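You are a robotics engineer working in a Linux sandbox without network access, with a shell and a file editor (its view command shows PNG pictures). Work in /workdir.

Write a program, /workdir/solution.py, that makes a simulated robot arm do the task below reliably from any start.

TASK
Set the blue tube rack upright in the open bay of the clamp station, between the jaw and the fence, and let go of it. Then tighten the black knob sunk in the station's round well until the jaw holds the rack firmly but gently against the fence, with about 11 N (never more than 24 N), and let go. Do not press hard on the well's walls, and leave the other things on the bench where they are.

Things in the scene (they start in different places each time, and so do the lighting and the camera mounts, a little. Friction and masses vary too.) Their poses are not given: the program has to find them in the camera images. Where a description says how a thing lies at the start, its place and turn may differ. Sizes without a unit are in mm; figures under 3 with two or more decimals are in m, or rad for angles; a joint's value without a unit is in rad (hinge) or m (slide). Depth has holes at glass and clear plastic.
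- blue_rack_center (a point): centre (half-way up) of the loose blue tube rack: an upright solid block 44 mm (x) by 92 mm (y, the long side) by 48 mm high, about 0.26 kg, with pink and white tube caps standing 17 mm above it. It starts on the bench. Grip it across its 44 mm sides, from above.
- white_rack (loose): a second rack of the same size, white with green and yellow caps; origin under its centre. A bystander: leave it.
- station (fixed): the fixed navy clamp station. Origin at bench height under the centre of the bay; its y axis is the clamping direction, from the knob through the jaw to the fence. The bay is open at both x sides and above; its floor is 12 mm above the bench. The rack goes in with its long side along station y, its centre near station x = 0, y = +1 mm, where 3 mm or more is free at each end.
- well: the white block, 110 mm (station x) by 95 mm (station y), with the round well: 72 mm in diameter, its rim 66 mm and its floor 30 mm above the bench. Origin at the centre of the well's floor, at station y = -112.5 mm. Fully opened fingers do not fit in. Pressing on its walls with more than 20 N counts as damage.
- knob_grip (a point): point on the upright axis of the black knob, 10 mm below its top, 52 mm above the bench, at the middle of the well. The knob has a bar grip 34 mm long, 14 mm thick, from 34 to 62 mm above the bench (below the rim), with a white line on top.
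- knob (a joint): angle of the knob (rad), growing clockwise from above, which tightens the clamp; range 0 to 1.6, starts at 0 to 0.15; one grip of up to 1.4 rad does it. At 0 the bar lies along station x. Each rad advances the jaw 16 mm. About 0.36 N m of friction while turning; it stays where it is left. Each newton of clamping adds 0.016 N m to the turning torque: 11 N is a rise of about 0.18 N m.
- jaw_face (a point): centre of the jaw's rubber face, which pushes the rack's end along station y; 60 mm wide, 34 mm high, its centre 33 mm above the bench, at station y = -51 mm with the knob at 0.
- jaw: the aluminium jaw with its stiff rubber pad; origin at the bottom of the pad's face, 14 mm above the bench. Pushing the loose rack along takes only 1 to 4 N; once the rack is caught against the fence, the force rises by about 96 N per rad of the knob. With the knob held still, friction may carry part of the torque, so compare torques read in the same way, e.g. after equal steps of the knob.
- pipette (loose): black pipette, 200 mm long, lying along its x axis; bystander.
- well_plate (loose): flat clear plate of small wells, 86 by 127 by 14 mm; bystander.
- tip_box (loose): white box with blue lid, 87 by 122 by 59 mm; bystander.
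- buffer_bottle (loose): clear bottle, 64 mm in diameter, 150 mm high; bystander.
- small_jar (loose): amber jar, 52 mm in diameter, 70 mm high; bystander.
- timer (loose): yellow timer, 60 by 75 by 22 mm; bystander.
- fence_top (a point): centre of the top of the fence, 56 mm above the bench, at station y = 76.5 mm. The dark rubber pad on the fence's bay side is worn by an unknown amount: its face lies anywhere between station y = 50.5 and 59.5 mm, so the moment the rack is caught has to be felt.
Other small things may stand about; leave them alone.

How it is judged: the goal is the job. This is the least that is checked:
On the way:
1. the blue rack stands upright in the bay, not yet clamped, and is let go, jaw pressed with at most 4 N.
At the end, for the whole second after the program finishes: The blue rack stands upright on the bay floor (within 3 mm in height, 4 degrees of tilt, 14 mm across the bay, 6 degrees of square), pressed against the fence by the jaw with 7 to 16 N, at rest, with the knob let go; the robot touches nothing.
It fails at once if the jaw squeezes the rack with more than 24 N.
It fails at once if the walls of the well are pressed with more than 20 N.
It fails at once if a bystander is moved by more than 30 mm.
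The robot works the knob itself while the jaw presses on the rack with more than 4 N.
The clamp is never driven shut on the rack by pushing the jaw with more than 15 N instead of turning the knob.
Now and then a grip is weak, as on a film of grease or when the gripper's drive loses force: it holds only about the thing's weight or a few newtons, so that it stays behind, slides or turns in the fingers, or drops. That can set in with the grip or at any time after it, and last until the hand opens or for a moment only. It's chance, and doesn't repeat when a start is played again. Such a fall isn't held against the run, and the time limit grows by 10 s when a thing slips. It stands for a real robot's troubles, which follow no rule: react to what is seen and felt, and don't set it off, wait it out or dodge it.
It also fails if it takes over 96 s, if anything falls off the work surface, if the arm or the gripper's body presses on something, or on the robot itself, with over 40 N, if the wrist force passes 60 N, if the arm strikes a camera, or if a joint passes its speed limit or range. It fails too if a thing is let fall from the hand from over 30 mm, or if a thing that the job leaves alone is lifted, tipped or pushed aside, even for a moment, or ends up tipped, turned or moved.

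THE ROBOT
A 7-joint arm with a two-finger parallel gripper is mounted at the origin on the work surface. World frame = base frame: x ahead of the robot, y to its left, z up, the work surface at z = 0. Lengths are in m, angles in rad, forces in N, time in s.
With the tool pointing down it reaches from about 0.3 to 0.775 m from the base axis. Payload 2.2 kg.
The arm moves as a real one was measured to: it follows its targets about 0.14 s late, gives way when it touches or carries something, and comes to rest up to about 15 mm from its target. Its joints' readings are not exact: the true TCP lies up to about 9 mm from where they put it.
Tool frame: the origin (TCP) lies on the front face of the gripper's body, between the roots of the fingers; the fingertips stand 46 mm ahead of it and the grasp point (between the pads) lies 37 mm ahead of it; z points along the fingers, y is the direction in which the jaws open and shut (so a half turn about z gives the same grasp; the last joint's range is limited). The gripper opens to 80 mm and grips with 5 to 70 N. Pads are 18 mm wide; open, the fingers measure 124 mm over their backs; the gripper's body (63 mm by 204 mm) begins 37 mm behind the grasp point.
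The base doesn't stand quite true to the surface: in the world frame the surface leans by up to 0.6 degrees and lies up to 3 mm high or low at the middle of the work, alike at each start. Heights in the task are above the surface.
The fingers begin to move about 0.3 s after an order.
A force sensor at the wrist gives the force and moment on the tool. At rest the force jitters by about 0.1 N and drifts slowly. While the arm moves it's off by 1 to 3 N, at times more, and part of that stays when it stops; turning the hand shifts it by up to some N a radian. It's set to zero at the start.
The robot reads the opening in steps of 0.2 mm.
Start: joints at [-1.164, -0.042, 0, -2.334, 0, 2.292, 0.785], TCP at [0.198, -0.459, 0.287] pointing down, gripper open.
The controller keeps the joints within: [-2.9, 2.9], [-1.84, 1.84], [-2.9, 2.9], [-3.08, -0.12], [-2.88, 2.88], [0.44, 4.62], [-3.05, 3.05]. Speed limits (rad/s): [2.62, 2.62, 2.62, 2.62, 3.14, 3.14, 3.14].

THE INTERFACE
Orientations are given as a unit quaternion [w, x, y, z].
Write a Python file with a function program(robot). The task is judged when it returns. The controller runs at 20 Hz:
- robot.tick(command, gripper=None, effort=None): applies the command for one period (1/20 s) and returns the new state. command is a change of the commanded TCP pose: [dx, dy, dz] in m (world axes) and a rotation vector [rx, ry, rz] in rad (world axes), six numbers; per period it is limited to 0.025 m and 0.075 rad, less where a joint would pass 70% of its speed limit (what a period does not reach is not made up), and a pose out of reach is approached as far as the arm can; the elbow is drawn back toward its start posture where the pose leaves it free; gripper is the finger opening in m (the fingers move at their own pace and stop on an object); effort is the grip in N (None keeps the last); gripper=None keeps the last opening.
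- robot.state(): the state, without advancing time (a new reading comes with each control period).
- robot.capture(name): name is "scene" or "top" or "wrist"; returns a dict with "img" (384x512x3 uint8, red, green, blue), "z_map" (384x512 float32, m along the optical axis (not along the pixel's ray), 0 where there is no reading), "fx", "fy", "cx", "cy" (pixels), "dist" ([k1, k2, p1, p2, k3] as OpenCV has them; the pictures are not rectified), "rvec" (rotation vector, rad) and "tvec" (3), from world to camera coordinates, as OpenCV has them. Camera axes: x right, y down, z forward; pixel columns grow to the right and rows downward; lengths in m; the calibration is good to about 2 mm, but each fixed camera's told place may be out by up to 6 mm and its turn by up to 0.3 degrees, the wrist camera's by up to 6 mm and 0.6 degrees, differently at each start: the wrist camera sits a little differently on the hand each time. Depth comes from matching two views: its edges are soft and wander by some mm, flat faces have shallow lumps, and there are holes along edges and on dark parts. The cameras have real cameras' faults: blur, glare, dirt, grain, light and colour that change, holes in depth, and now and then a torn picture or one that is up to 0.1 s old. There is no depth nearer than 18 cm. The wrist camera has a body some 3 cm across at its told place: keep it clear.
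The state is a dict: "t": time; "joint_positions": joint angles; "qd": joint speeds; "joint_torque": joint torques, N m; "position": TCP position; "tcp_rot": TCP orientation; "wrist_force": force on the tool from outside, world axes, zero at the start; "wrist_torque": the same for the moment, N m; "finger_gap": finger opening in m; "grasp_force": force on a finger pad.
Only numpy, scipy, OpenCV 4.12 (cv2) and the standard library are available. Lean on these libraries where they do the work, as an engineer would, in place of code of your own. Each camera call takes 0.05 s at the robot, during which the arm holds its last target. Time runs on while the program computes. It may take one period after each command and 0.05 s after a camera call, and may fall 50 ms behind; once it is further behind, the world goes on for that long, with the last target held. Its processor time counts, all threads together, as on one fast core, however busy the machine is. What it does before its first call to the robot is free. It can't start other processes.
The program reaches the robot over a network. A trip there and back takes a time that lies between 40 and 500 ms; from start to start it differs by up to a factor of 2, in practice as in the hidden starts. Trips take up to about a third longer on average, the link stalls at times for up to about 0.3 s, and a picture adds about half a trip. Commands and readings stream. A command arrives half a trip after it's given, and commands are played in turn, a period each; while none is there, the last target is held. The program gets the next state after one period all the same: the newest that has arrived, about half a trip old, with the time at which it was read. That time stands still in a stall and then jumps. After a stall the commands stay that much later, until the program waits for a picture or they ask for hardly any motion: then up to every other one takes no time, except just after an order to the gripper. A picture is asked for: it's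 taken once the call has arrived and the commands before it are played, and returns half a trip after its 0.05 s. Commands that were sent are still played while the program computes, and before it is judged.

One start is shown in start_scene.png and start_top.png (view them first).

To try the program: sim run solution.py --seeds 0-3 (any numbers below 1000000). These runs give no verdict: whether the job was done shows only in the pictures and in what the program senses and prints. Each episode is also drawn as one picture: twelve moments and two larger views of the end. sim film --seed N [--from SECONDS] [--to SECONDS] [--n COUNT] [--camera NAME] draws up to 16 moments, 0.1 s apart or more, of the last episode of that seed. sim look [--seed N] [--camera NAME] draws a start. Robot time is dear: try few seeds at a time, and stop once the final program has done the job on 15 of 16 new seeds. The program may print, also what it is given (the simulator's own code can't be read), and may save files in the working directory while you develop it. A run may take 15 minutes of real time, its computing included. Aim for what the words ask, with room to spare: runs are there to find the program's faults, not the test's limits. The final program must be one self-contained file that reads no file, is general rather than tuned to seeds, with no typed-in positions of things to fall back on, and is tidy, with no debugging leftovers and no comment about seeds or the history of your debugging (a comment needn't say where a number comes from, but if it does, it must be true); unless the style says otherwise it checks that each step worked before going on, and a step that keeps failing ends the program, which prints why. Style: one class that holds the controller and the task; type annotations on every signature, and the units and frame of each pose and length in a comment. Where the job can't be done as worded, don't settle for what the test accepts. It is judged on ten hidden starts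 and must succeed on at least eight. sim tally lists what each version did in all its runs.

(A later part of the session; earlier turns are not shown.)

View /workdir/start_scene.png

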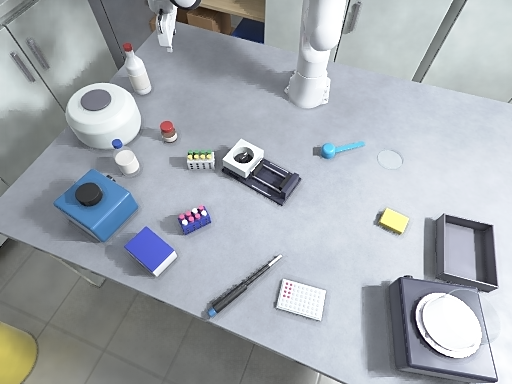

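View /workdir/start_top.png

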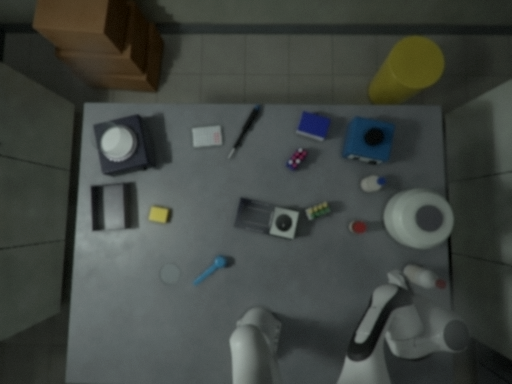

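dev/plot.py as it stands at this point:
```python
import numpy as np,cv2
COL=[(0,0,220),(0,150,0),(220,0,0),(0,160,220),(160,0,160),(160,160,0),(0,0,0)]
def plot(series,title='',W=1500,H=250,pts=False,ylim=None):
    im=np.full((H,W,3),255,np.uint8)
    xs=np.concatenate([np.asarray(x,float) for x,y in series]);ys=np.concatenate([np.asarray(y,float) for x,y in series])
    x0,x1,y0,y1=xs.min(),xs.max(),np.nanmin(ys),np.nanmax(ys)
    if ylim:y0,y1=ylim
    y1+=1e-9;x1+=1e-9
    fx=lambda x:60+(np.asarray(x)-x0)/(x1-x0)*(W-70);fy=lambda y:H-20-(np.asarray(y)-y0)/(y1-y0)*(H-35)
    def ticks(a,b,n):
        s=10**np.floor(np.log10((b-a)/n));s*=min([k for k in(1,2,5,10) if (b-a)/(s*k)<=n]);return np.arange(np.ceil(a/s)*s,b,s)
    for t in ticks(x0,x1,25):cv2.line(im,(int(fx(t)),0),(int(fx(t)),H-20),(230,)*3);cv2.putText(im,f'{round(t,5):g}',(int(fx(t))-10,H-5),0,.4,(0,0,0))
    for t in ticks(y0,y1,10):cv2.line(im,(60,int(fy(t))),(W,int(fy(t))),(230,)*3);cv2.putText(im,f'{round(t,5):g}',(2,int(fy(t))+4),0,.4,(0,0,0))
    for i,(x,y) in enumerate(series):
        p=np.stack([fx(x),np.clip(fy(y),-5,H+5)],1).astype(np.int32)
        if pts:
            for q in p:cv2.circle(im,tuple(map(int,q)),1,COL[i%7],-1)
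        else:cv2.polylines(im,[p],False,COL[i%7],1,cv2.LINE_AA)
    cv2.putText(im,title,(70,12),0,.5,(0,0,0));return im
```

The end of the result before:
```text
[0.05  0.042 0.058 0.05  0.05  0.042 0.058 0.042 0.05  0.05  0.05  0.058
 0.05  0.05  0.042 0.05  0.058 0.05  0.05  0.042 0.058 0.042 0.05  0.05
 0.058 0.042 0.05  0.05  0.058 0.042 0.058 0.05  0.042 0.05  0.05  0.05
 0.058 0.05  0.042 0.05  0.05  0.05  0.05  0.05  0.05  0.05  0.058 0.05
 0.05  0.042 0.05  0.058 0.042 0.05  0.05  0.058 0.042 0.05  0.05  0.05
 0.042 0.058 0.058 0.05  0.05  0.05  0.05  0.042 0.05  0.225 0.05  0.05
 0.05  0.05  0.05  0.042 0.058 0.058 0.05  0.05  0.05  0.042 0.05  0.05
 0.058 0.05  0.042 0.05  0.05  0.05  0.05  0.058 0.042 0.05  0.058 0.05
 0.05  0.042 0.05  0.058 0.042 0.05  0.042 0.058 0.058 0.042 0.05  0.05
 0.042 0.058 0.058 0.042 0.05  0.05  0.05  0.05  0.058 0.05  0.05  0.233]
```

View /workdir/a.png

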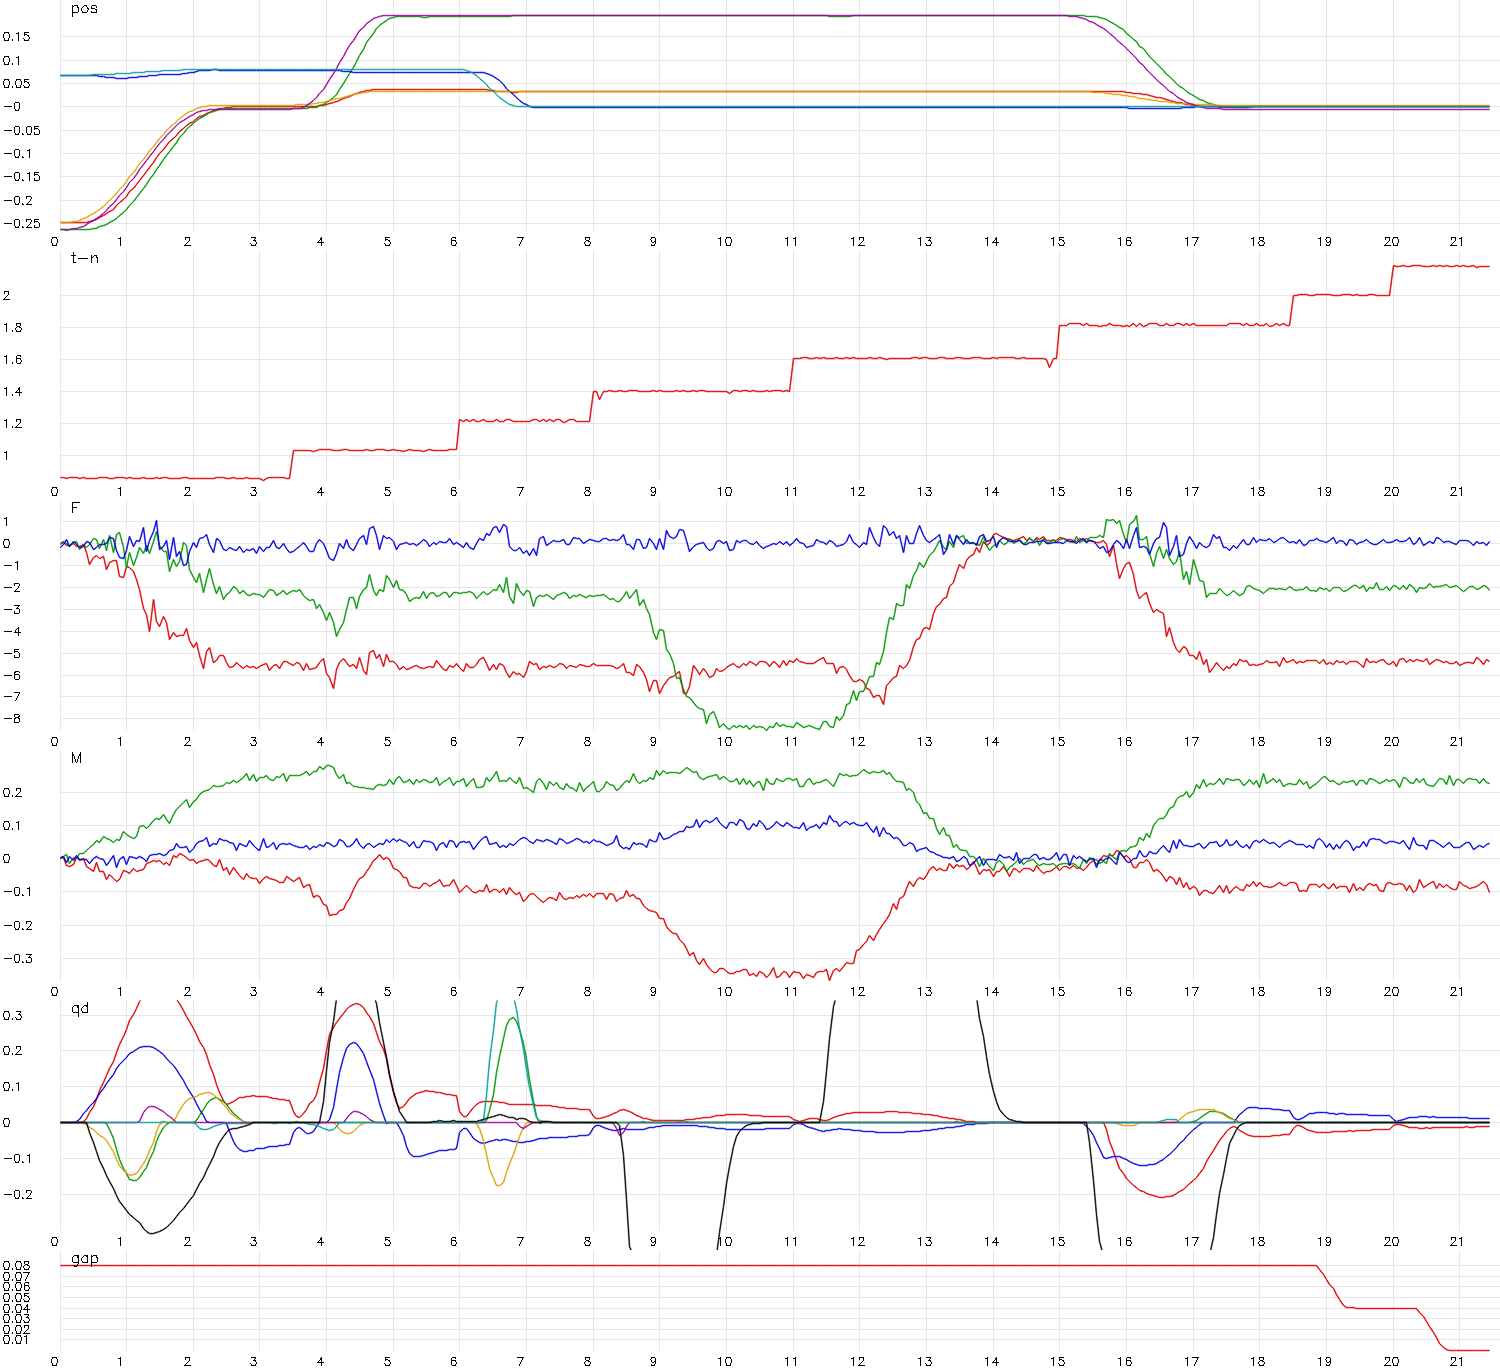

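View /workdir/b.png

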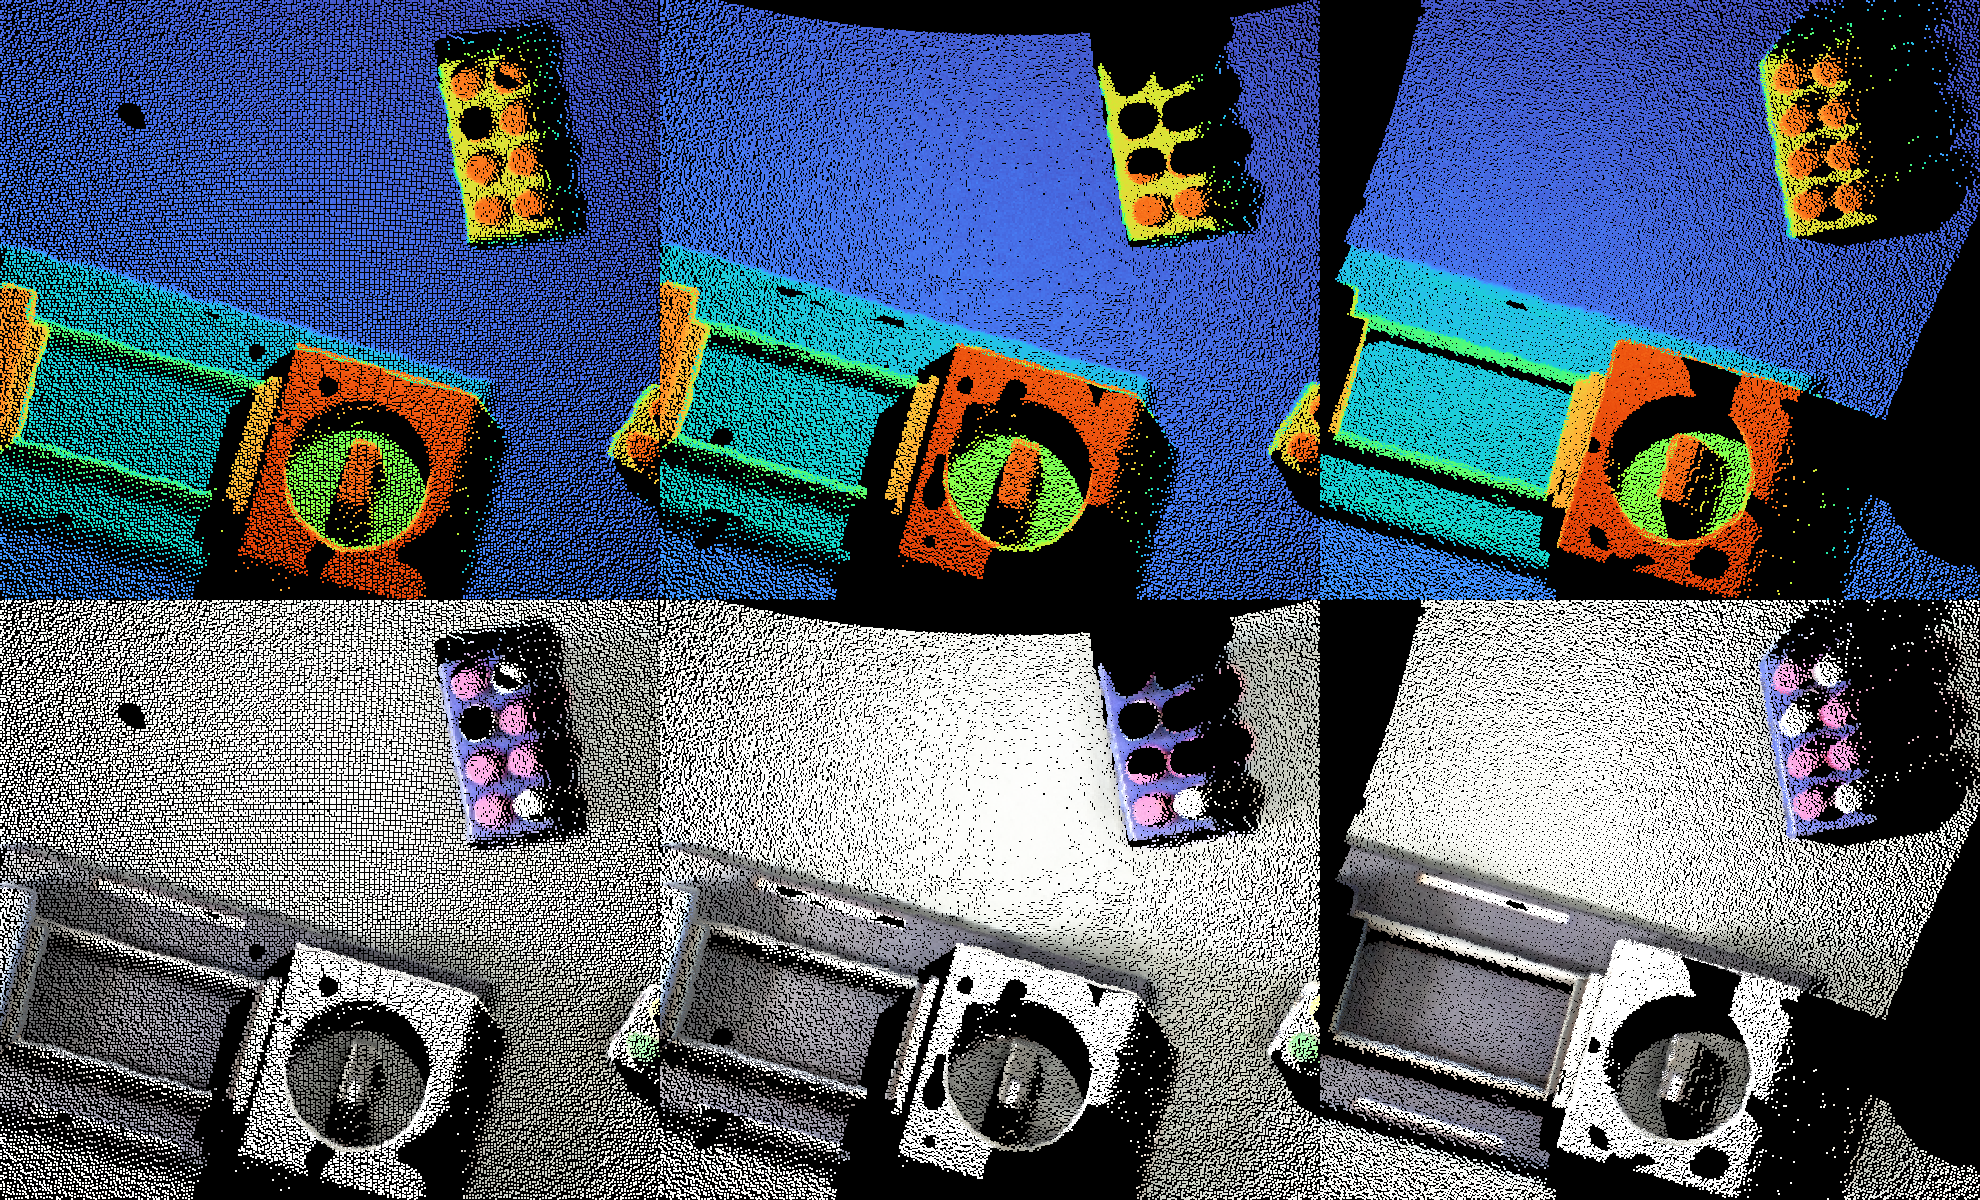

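```bash
cd /workdir; cat > dev/co.py <<'E'
import numpy as np,cv2
from scipy.spatial.transform import Rotation as Ro
_r={}
def cloud(c):
    key=(c['fx'],c['cx'])
    if key not in _r:
        v,u=np.mgrid[:384,:512]; _r[key]=cv2.undistortPointsIter(np.stack([u,v],-1).reshape(-1,1,2).astype(np.float32),np.array([[c['fx'],0,c['cx']],[0,c['fy'],c['cy']],[0,0,1]]),np.array(c['dist']),None,None,(3,20,1e-6)).reshape(384,512,2)
    R=Ro.from_rotvec(np.ravel(c['rvec'])).as_matrix(); C=-R.T@np.ravel(c['tvec'])
    z=c['z_map'];return np.dstack([_r[key]*z[...,None],z])@R+C,z>0
def plane(P):
    P=P[np.abs(P[:,2])<.03][::7];A=np.c_[P[:,:2],np.ones(len(P))];k=np.ones(len(P),bool)
    for t in(.012,.008,.005,.004,.003):
        w=np.linalg.lstsq(A[k],P[k,2],rcond=None)[0];k=np.abs(A@w-P[:,2])<t
    return w
def st_h(x,y):
    h=np.zeros_like(x);b=lambda hx,y0,y1:(abs(x)<hx)&(y>y0)&(y<y1)
    h[b(.06,-.165,.09)]=.012;h[b(.045,.06,.09)]=.056;h[b(.055,-.16,-.065)]=.066;h[np.hypot(x,y+.1125)<.036]=.038;h[b(.03,-.065,-.051)]=.05
    return h
def coarse(caps):
    PP=[];CC=[]
    for c in caps:
        P,ok=cloud(c);r=np.hypot(P[...,0],P[...,1]);ok&=(r<.85)&(P[...,0]>.2)&(abs(P[...,1])<.5);P=P[ok];w=plane(P);P[:,2]-=P[:,:2]@w[:2]+w[2];PP.append(P);CC.append(c['img'][ok])
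    P=np.vstack(PP);C=np.vstack(CC).astype(float);res=.005
    i=((P[:,0]-.2)/res).astype(int);j=((P[:,1]+.5)/res).astype(int);sh=(131,201)
    acc=lambda w,s:cv2.GaussianBlur(np.bincount(i*sh[1]+j,w,sh[0]*sh[1]).reshape(sh).astype(np.float32),(0,0),s)
    H=acc(np.clip(P[:,2],0,.1),.7)/(acc(np.ones(len(P)),.7)+1e-4)
    g=np.arange(-32,33)*res;X,Y=np.meshgrid(g,g,indexing='ij');best=[]
    for a in np.arange(0,360,5)*np.pi/180:
        x=np.cos(a)*X+np.sin(a)*Y;y=-np.sin(a)*X+np.cos(a)*Y-.04
        m=((abs(x)<.075)&(y>-.18)&(y<.105)).astype(np.float32);T=cv2.GaussianBlur(st_h(x,y).astype(np.float32),(0,0),1)
        S=cv2.filter2D(H*H,-1,m)-2*cv2.filter2D(H,-1,T*m)+(T*T*m).sum();S/=m.sum()
        k=np.unravel_index(S.argmin(),sh);best.append((np.sqrt(S[k]),.2+(k[0]+.5)*res-.04*np.sin(a),-.5+(k[1]+.5)*res+.04*np.cos(a),a))
    best.sort();st=best[0]
    r,g,b=C.T;s=r+g+b+20
    pink=((r-g)/s>.1)&((b-g)/s>.02)&(P[:,2]>.04)&(P[:,2]<.085);blue=((b-np.maximum(r,g))/s>.1)&(P[:,2]>.01)&(P[:,2]<.07)
    n=acc(np.ones(len(P)),4)+1e-3;S=np.sqrt(acc(pink*1.,4)*acc(blue*1.,4))/n;k=np.unravel_index(S.argmax(),sh)
    S2=S.copy();S2[max(k[0]-16,0):k[0]+16,max(k[1]-16,0):k[1]+16]=0
    return st,[b for b in best if np.hypot(b[1]-st[1],b[2]-st[2])>.05][0][0],(S[k],.2+(k[0]+.5)*res,-.5+(k[1]+.5)*res,S2.max())
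if __name__=='__main__':
    import pickle,glob,time
    for f in glob.glob('data/p1*'):
        log,caps=pickle.load(open(f,'rb'));t=time.time();print(coarse([caps[0][1],caps[1][1]]),time.time()-t)
E
python3 dev/co.py
(sed '/^if __name__/,$d' dev/co.py; cat <<'E'
import pickle,time
def program(robot):
    log=[];caps=[]
    s=robot.state()
    def q2R(q): return Ro.from_quat([q[1],q[2],q[3],q[0]])
    cp=np.array(s['position'],float); cR=q2R(s['tcp_rot']); gp=cp.copy(); gR=cR
    def tick(c,**k):
        nonlocal cp,cR
        cp=cp+c[:3]; cR=Ro.from_rotvec(c[3:])*cR
        s=robot.tick(c,**k); log.append((dict(s),cp.copy(),cR.as_rotvec(),gp.copy(),gR.as_rotvec())); return s
    def cap(n):
        c=robot.capture(n); caps.append((n,c,dict(robot.state())));return c
    def move(p,y,T):
        nonlocal gp,gR,yaw
        n=int(T*20); p0=cp.copy(); u0=0; dy=y-yaw; yaw=y; gp=np.array(p); gR=down(y); fix=((Ro.from_euler('z',dy)*cR).inv()*gR).as_rotvec()
        for i in range(1,n+1):
            x=i/n; u=x*x*(3-2*x)
            d=(np.array(p)-p0)*(u-u0); r=np.array([0,0,dy*(u-u0)])+cR.apply(fix)*(u-u0); u0=u
            tick(np.r_[d,r])
    def wait(T,**k):
        for i in range(int(T*20)): tick(np.zeros(6),**k)
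    def down(y): return Ro.from_euler('z',y)*Ro.from_euler('x',np.pi)
    def settle(T,k):
        s=robot.state()
        for i in range(int(T*20)):
            e=np.r_[gp-s['position'],(gR*q2R(s['tcp_rot']).inv()).as_rotvec()];s=tick(e*k*.05)
    yaw=-1.164
    st,o,rk=coarse([cap('scene'),cap('top')]);print(np.round(st,3),o,np.round(rk,3))
    a=(st[3]+np.pi)%(2*np.pi)-np.pi;c=np.array(st[1:3])+.04*np.array([np.sin(a),-np.cos(a)])
    move([*c,.26],a,2.2);wait(.6);cap('wrist');cap('wrist')
    move([*c,.26],a+np.pi/2,1.7);wait(.6);cap('wrist')
    move([*c,.26],a+np.pi,1.7);wait(.6);cap('wrist');cap('wrist')
    move([*rk[1:3],.26],np.pi/2,2);wait(.6);cap('wrist')
    move([*rk[1:3],.26],0,1.7);wait(.6);cap('wrist')
    move([*rk[1:3],.13],0,1.2);wait(.4);settle(3,1.5);cap('wrist')
    move([*c,.15],a+np.pi/2,2);wait(.4);settle(3,3);cap('wrist')
    pickle.dump((log,caps),open(f'/workdir/data/p2_{time.time_ns()%10**9}.pkl','wb'))
E
) > dev/probe2.py; sim run dev/probe2.py --seeds 2-5
```

```text
((np.float32(0.0070728967), np.float64(0.5521472381958992), np.float64(0.2711370330515628), np.float64(0.2617993877991494)), np.float32(0.013567685), (np.float32(0.27440697), np.float64(0.5675), np.float64(-0.1775), np.float32(0.02533227))) 0.31862330436706543
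((np.float32(0.006950808), np.float64(0.4611808057330268), np.float64(0.09508770483143633), np.float64(5.934119456780721)), np.float32(0.013587201), (np.float32(0.21058151), np.float64(0.6025), np.float64(-0.07750000000000001), np.float32(0.016307384))) 0.2680671215057373
seed 2: ran (25.78 s, 0.31 s of it while the program computed)
  peaks (forces smoothed over 0.04 s; joint_speed as a share of its limit): {'wrist_N': 1.31, 'joint_speed': 0.43}
  printed:
    [0.008 0.453 0.046 6.021] 0.014668317 [ 0.254  0.663 -0.227  0.012]
seed 3: ran (26.17 s, 0.28 s of it while the program computed)
  peaks (forces smoothed over 0.04 s; joint_speed as a share of its limit): {'wrist_N': 1.13, 'joint_speed': 0.43}
  printed:
    [0.008 0.544 0.082 0.087] 0.015440294 [ 0.304  0.598 -0.242  0.017]
seed 4: ran (25.95 s, 0.3 s of it while the program computed)
  peaks (forces smoothed over 0.04 s; joint_speed as a share of its limit): {'wrist_N': 1.17, 'joint_speed': 0.43}
  printed:
    [0.007 0.658 0.051 6.021] 0.015712377 [ 0.283  0.588 -0.282  0.034]
seed 5: ran (26.01 s, 0.28 s of it while the program computed)
  peaks (forces smoothed over 0.04 s; joint_speed as a share of its limit): {'wrist_N': 1.8, 'joint_speed': 0.43}
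  printed:
    [0.007 0.586 0.127 6.196] 0.015147508 [ 0.272  0.402 -0.152  0.013]
seed 2 drawn, picture: /workdir/pics/film_6_2.png
seed 3 drawn, picture: /workdir/pics/film_6_3.png
seed 4 drawn, picture: /workdir/pics/film_6_4.png
seed 5 drawn, picture: /workdir/pics/film_6_5.png
4 run
```

```bash
cd /workdir; cat > dev/v3.py <<'E'
import pickle,glob,numpy as np,cv2,sys,os
sys.path.insert(0,'dev');from plot import plot;from co import *
rows=[];pl=[]
for f in sorted(glob.glob('data/p2*')):
    log,caps=pickle.load(open(f,'rb'))
    ims=[]
    for k in(2,5,8):
        c=caps[k][1];P,ok=cloud(c);w=plane(P[ok]);h=P[...,2]-P[...,:2]@w[:2]-w[2]
        print(f,k,np.round(w[:2],4),round(caps[k][2]['position'][:2]@w[:2]+w[2],4))
        hh=cv2.applyColorMap(np.clip((h+.005)/.01*255 if k==8 else (h+.005)/.08*255,0,255).astype(np.uint8),cv2.COLORMAP_TURBO);hh[~ok]=0
        ims+=[c['img'][...,::-1],hh] if k==2 else [hh]
    rows.append(np.hstack(ims))
    L=log[-200:];n=np.arange(200)*.05
    e=np.array([l[0]['position']-l[3] for l in L])*1e3;r=np.array([(Ro.from_quat(np.roll(l[0]['tcp_rot'],-1))*Ro.from_rotvec(l[4]).inv()).as_rotvec() for l in L])*1e3
    pl.append(np.hstack([plot([(n,e[:,i]) for i in range(3)],'pos',W=900,ylim=(-8,8)),plot([(n,r[:,i]) for i in range(3)],'rot',W=900,ylim=(-30,30))]))
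cv2.imwrite('a.png',np.vstack(rows));cv2.imwrite('b.png',np.vstack(pl))
E
python3 dev/v3.py
```

View /workdir/a.png

View /workdir/b.png

```text
data/p2_201604734.pkl 2 [-0.0222  0.001 ] -0.0021
data/p2_201604734.pkl 5 [-0.0201  0.0068] -0.002
data/p2_201604734.pkl 8 [-0.0199  0.0047] -0.007
data/p2_49986678.pkl 2 [-0.0214  0.0097] -0.0081
data/p2_49986678.pkl 5 [-0.0173  0.0029] -0.0084
data/p2_49986678.pkl 8 [-0.0232  0.0127] -0.0102
data/p2_938549692.pkl 2 [-0.0191  0.0044] -0.0034
data/p2_938549692.pkl 5 [-0.02    0.0053] -0.004
data/p2_938549692.pkl 8 [-0.021   0.0073] -0.0034
data/p2_964014560.pkl 2 [-0.0231  0.0102] 0.001
data/p2_964014560.pkl 5 [-0.0171 -0.0001] 0.0006
data/p2_964014560.pkl 8 [-0.0233  0.0142] -0.0021
```

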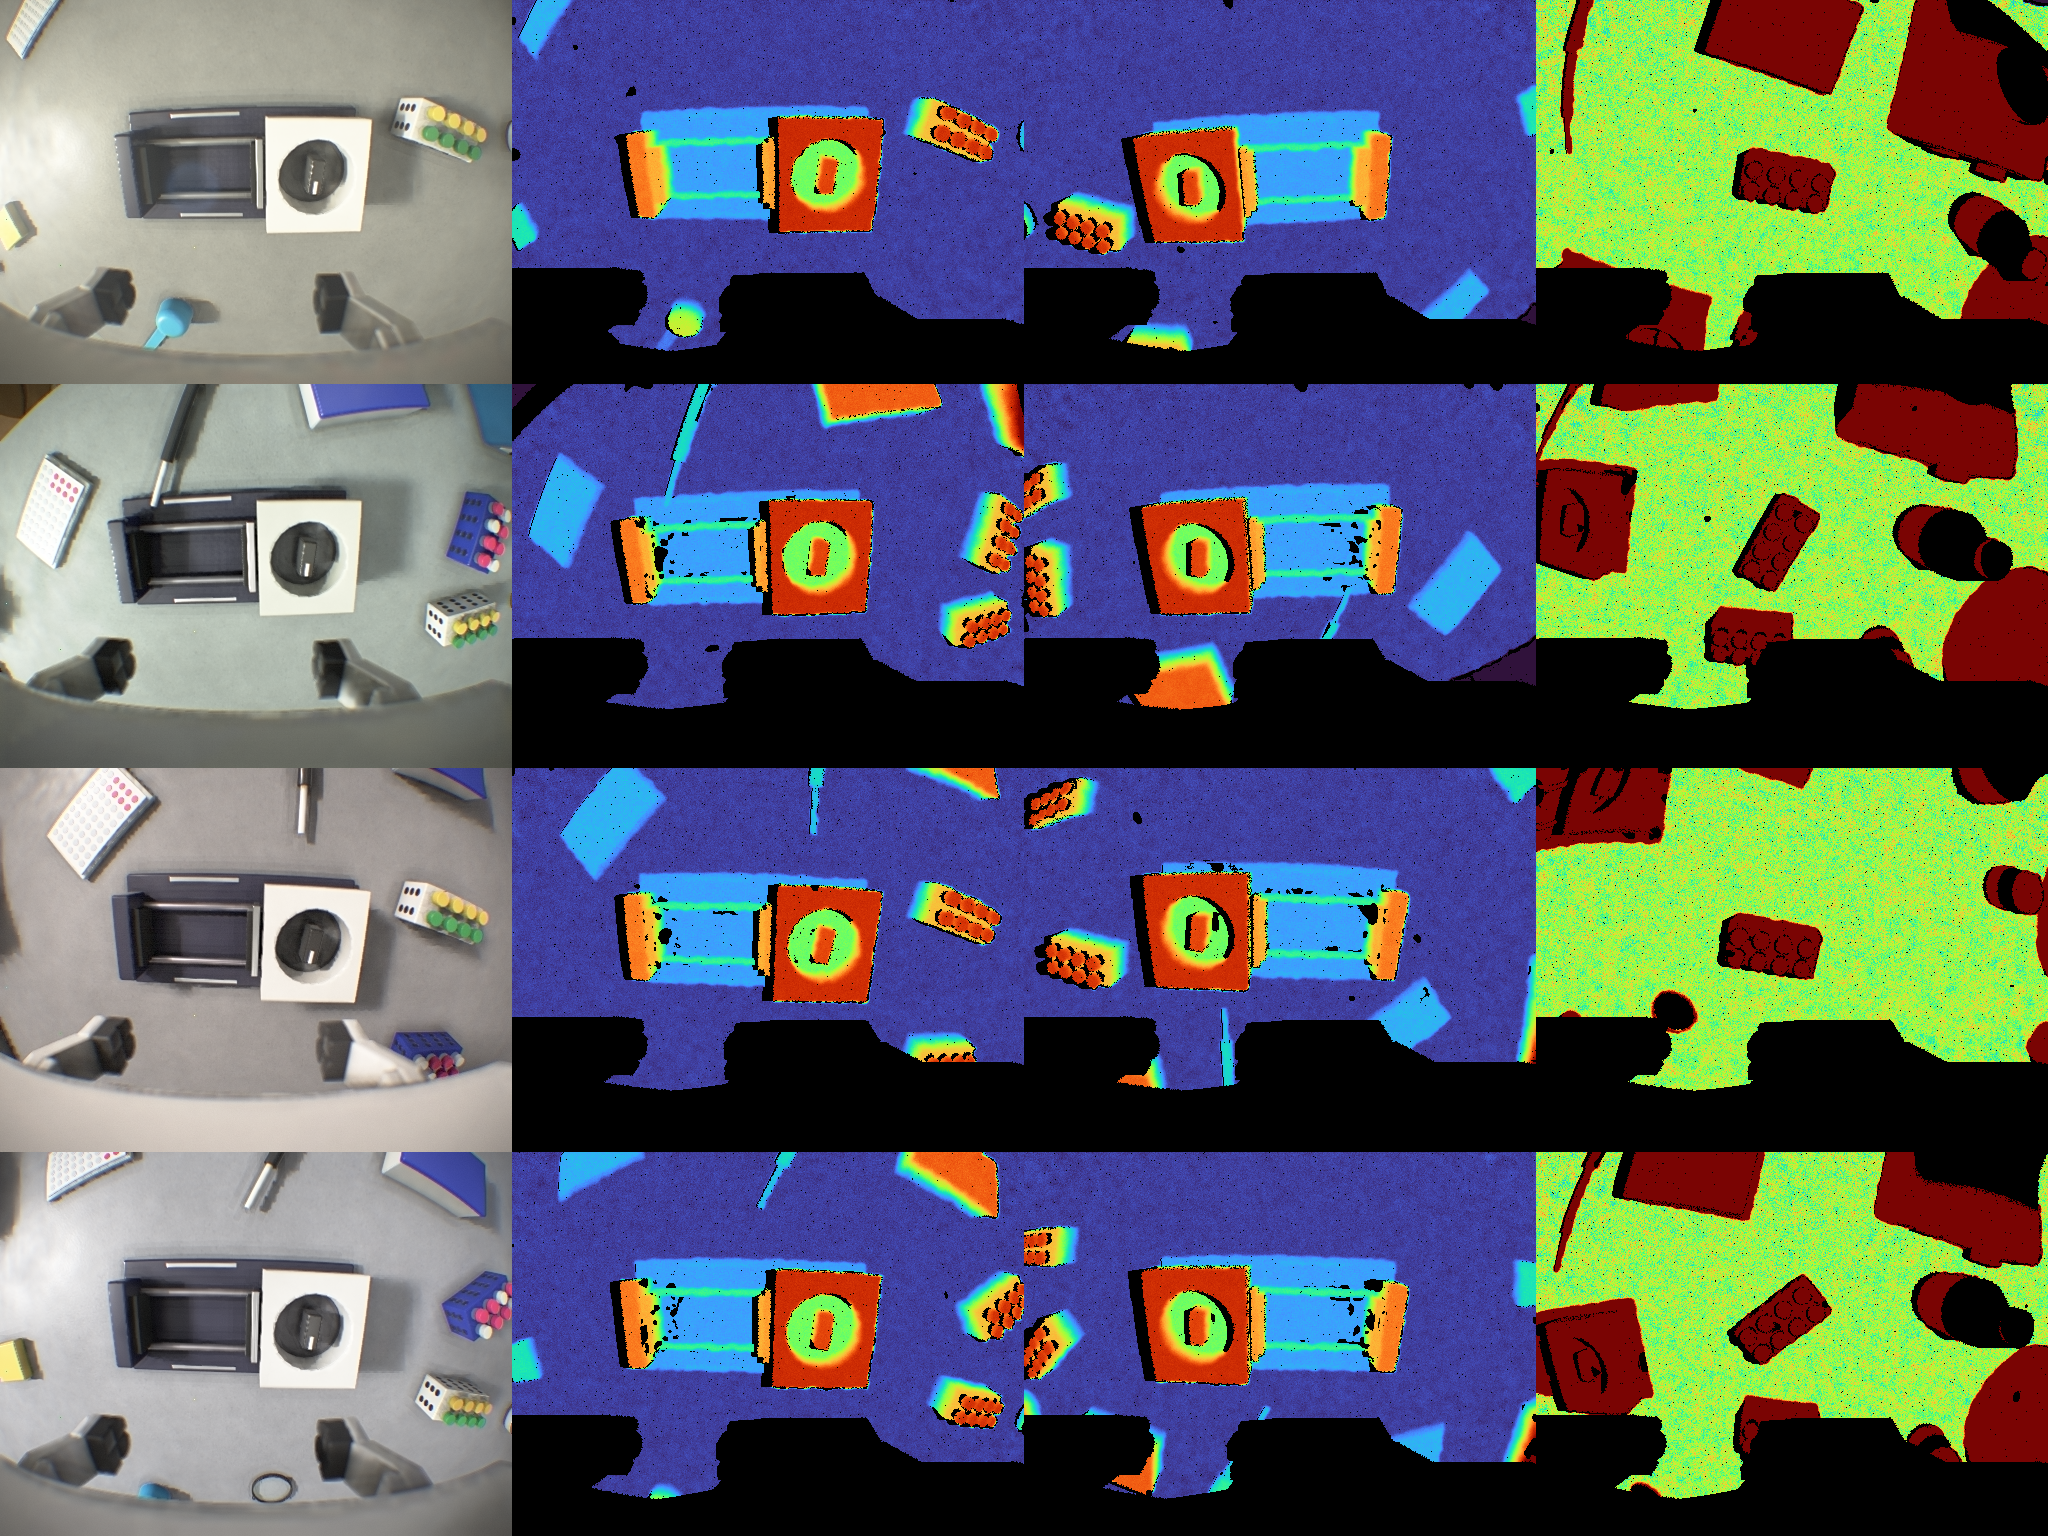

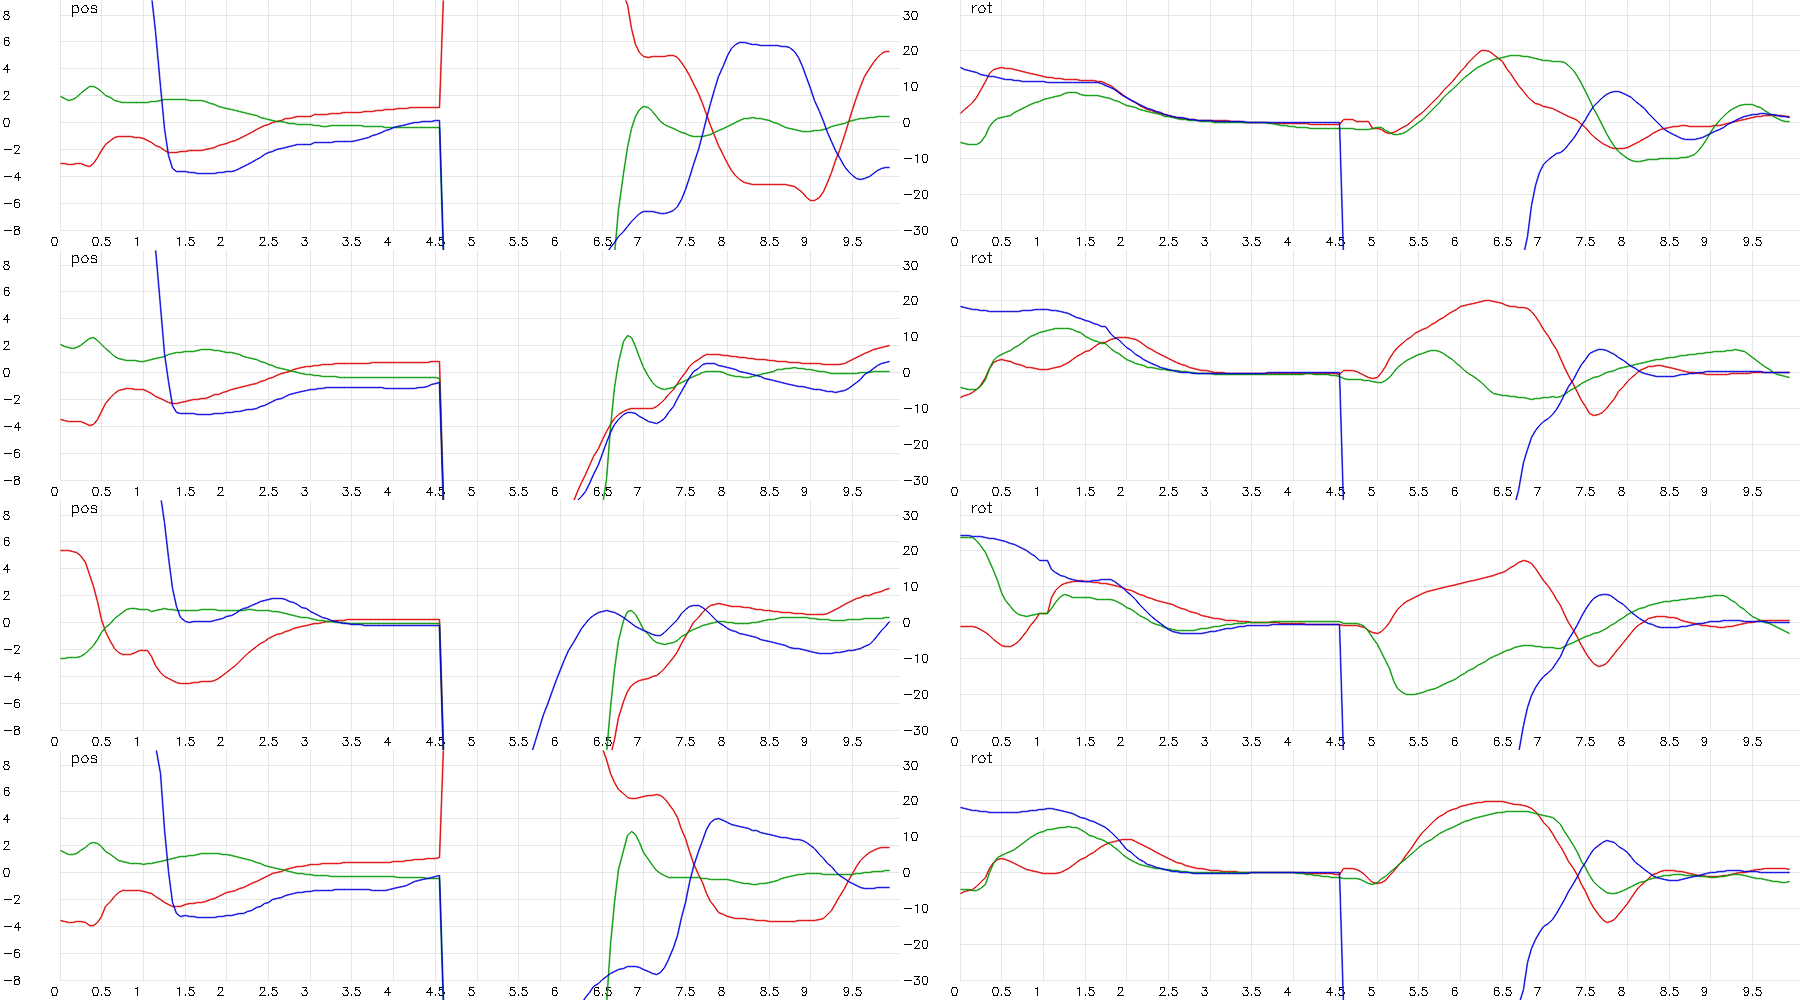

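```bash
cd /workdir; cat > dev/v4.py <<'E'
import pickle,glob,numpy as np,cv2,sys,os,time
sys.path.insert(0,'dev');from plot import plot;from co import *
from scipy.optimize import least_squares
np.set_printoptions(precision=2,suppress=True,linewidth=170)
def box(p,c,h):
    q=np.abs(p-c)-h;return np.linalg.norm(np.maximum(q,0),axis=1)+np.minimum(q.max(1),0)
def sd_st(p):
    w=np.maximum(box(p,[0,-.1125,0],[.055,.0475,.066]),-np.maximum(np.hypot(p[:,0],p[:,1]+.1125)-.036,.03-p[:,2]))
    return w
def sd_rk(p): return box(p,0,[.022,.046,.048])
def loc(P,v):
    c,s=np.cos(v[2]),np.sin(v[2]);d=P[:,:2]-v[:2];return np.c_[c*d[:,0]+s*d[:,1],-s*d[:,0]+c*d[:,1],P[:,2]]
def level(c):
    P,ok=cloud(c);P=P[ok];w=plane(P);n=np.r_[-w[:2],1];n/=np.linalg.norm(n);o=np.array([.55,0,.55*w[0]+w[2]])
    R=Ro.align_vectors([[0,0,1]],[n])[0];return R.apply(P-o)+[.55,0,0],c['img'][ok]
A=[];B=[]
for f in sorted(glob.glob('data/p2*')):
    log,caps=pickle.load(open(f,'rb'));st,_,rk=coarse([caps[0][1],caps[1][1]])
    for k in(2,3,4,5,6):
        P,col=level(caps[k][1]);v=np.array(st[1:])
        for m in(.015,.006):
            L=loc(P,v);s=(np.abs(sd_st(L))<m)&(L[:,2]>.038)&(np.hypot(L[:,0],L[:,1]+.1125)>.026)&((L[:,1]<-.07)|(L[:,2]>.055))
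            v=least_squares(lambda v:sd_st(loc(P[s],v))*1e3,v,loss='cauchy',f_scale=1,x_scale=[1e-3,1e-3,.01]).x
        L=loc(P,v);print(f,k,(v[:2]+.1125*np.array([np.sin(v[2]),-np.cos(v[2])]))*1e3,round(np.degrees(v[2]),2),np.median(L[s&(L[:,2]>.062),2])*1e3)
        A.append(np.c_[L,col][(abs(L[:,0])<.08)&(abs(L[:,1]+.04)<.15)])
    for k in(7,8):
        P,col=level(caps[k][1]);s=(np.hypot(*(P[:,:2]-rk[1:3]).T)<.065)&(P[:,2]>.04);r=cv2.minAreaRect(P[s,:2].astype(np.float32));v=np.array([*r[0],np.radians(r[2])+(np.pi/2 if r[1][0]>r[1][1] else 0)])
        for m in(.01,.005):
            L=loc(P,v);s=(np.abs(sd_rk(L))<m)&(L[:,2]>.01)&(L[:,2]<.051)
            v=least_squares(lambda v:sd_rk(loc(P[s],v))*1e3,v,loss='cauchy',f_scale=1,x_scale=[1e-3,1e-3,.01]).x
        L=loc(P,v);B.append(np.c_[L,col][(abs(L[:,0])<.04)&(abs(L[:,1])<.06)]);print('rack',v[:2]*1e3,np.degrees(v[2]))
def top(L,hx,y0,y1,s=5000):
    sh=(int(2*hx*s)+1,int((y1-y0)*s)+1);i=((L[:,0]+hx)*s).astype(int)*sh[1]+((L[:,1]-y0)*s).astype(int)
    acc=lambda w:cv2.GaussianBlur(np.bincount(i,w,sh[0]*sh[1]).reshape(sh),(0,0),2)
    n=acc(np.ones(len(L)))+1e-6;im=cv2.applyColorMap(np.clip((acc(L[:,2])/n+.005)/.08*255,0,255).astype(np.uint8),cv2.COLORMAP_TURBO)
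    for y in np.arange(-.2,.2,.01):cv2.line(im,(int((y-y0)*s),0),(int((y-y0)*s),9999),(255,)*3 if abs(y)<1e-6 else (90,)*3);cv2.line(im,(0,int((y+hx)*s)),(9999,int((y+hx)*s)),(255,)*3 if abs(y)<1e-6 else (90,)*3)
    return im
A=np.vstack(A);c=A[abs(A[:,0])<.004];d=A[abs(A[:,1])<.02];e=A[abs(A[:,1]+.1125)<.003]
t=top(A,.08,-.19,.11);W=t.shape[1]
cv2.imwrite('a.png',np.vstack([t,plot([(c[:,1]*1e3,c[:,2]*1e3)],W=W,H=350,pts=True),np.hstack([plot([(d[:,0]*1e3,d[:,2]*1e3)],W=W//2,H=300,pts=True),plot([(e[:,0]*1e3,e[:,2]*1e3)],W=W-W//2,H=300,pts=True)])]))
cv2.imwrite('b.png',np.vstack([top(np.vstack(B),.04,-.06,.06,8000),cv2.resize(np.hstack([top(b,.04,-.06,.06,2000) for b in B[:4]]),(961,161))]))
E
python3 dev/v4.py
```

View /workdir/a.png

View /workdir/b.png

```text
data/p2_201604734.pkl 2 [416.88 -63.3 ] 345.94 66.03604273853884
data/p2_201604734.pkl 3 [416.84 -63.31] 346.24 66.00593451870724
data/p2_201604734.pkl 4 [422.78 -65.89] 346.3 65.99180302820162
data/p2_201604734.pkl 5 [424.43 -61.48] 346.05 65.98541134197254
data/p2_201604734.pkl 6 [424.46 -61.28] 346.38 66.01109300626656
rack [ 655.82 -235.93] 169.2423769043843
rack [ 650.11 -236.04] 169.2903558968731
data/p2_49986678.pkl 2 [630.03 -53.41] 346.02 65.89697468566374
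data/p2_49986678.pkl 3 [630.1  -53.54] 346.32 65.88975737979494
data/p2_49986678.pkl 4 [629.47 -50.8 ] 346.49 65.97355174240917
data/p2_49986678.pkl 5 [627.37 -51.88] 346.15 65.86743590344526
data/p2_49986678.pkl 6 [627.4  -51.92] 346.08 65.8804131210851
rack [ 596.12 -281.88] 60.07137582217124
rack [ 596.08 -284.21] 60.112112965619716
data/p2_938549692.pkl 2 [574.17  18.06] 352.46 65.60727476440736
data/p2_938549692.pkl 3 [574.04  17.63] 352.9 65.61655723291072
data/p2_938549692.pkl 4 [572.    26.05] 352.82 65.61546634855823
data/p2_938549692.pkl 5 [563.12  23.53] 352.98 65.60771066553988
data/p2_938549692.pkl 6 [563.07  23.48] 352.96 65.59289003747827
rack [ 391.33 -143.97] 170.47559796010503
rack [ 395.63 -152.3 ] 170.45624310595636
data/p2_964014560.pkl 2 [550.21 -23.91] 2.8 65.8212284819773
data/p2_964014560.pkl 3 [550.22 -23.84] 3.12 65.84568646814583
data/p2_964014560.pkl 4 [548.63 -22.62] 3.13 65.8324202385999
data/p2_964014560.pkl 5 [547.33 -24.3 ] 3.05 65.77185785816081
data/p2_964014560.pkl 6 [547.26 -24.43] 3.29 65.82186179862768
rack [ 597.86 -246.88] 38.19804368094946
rack [ 598.05 -247.45] 38.24977046210169
```

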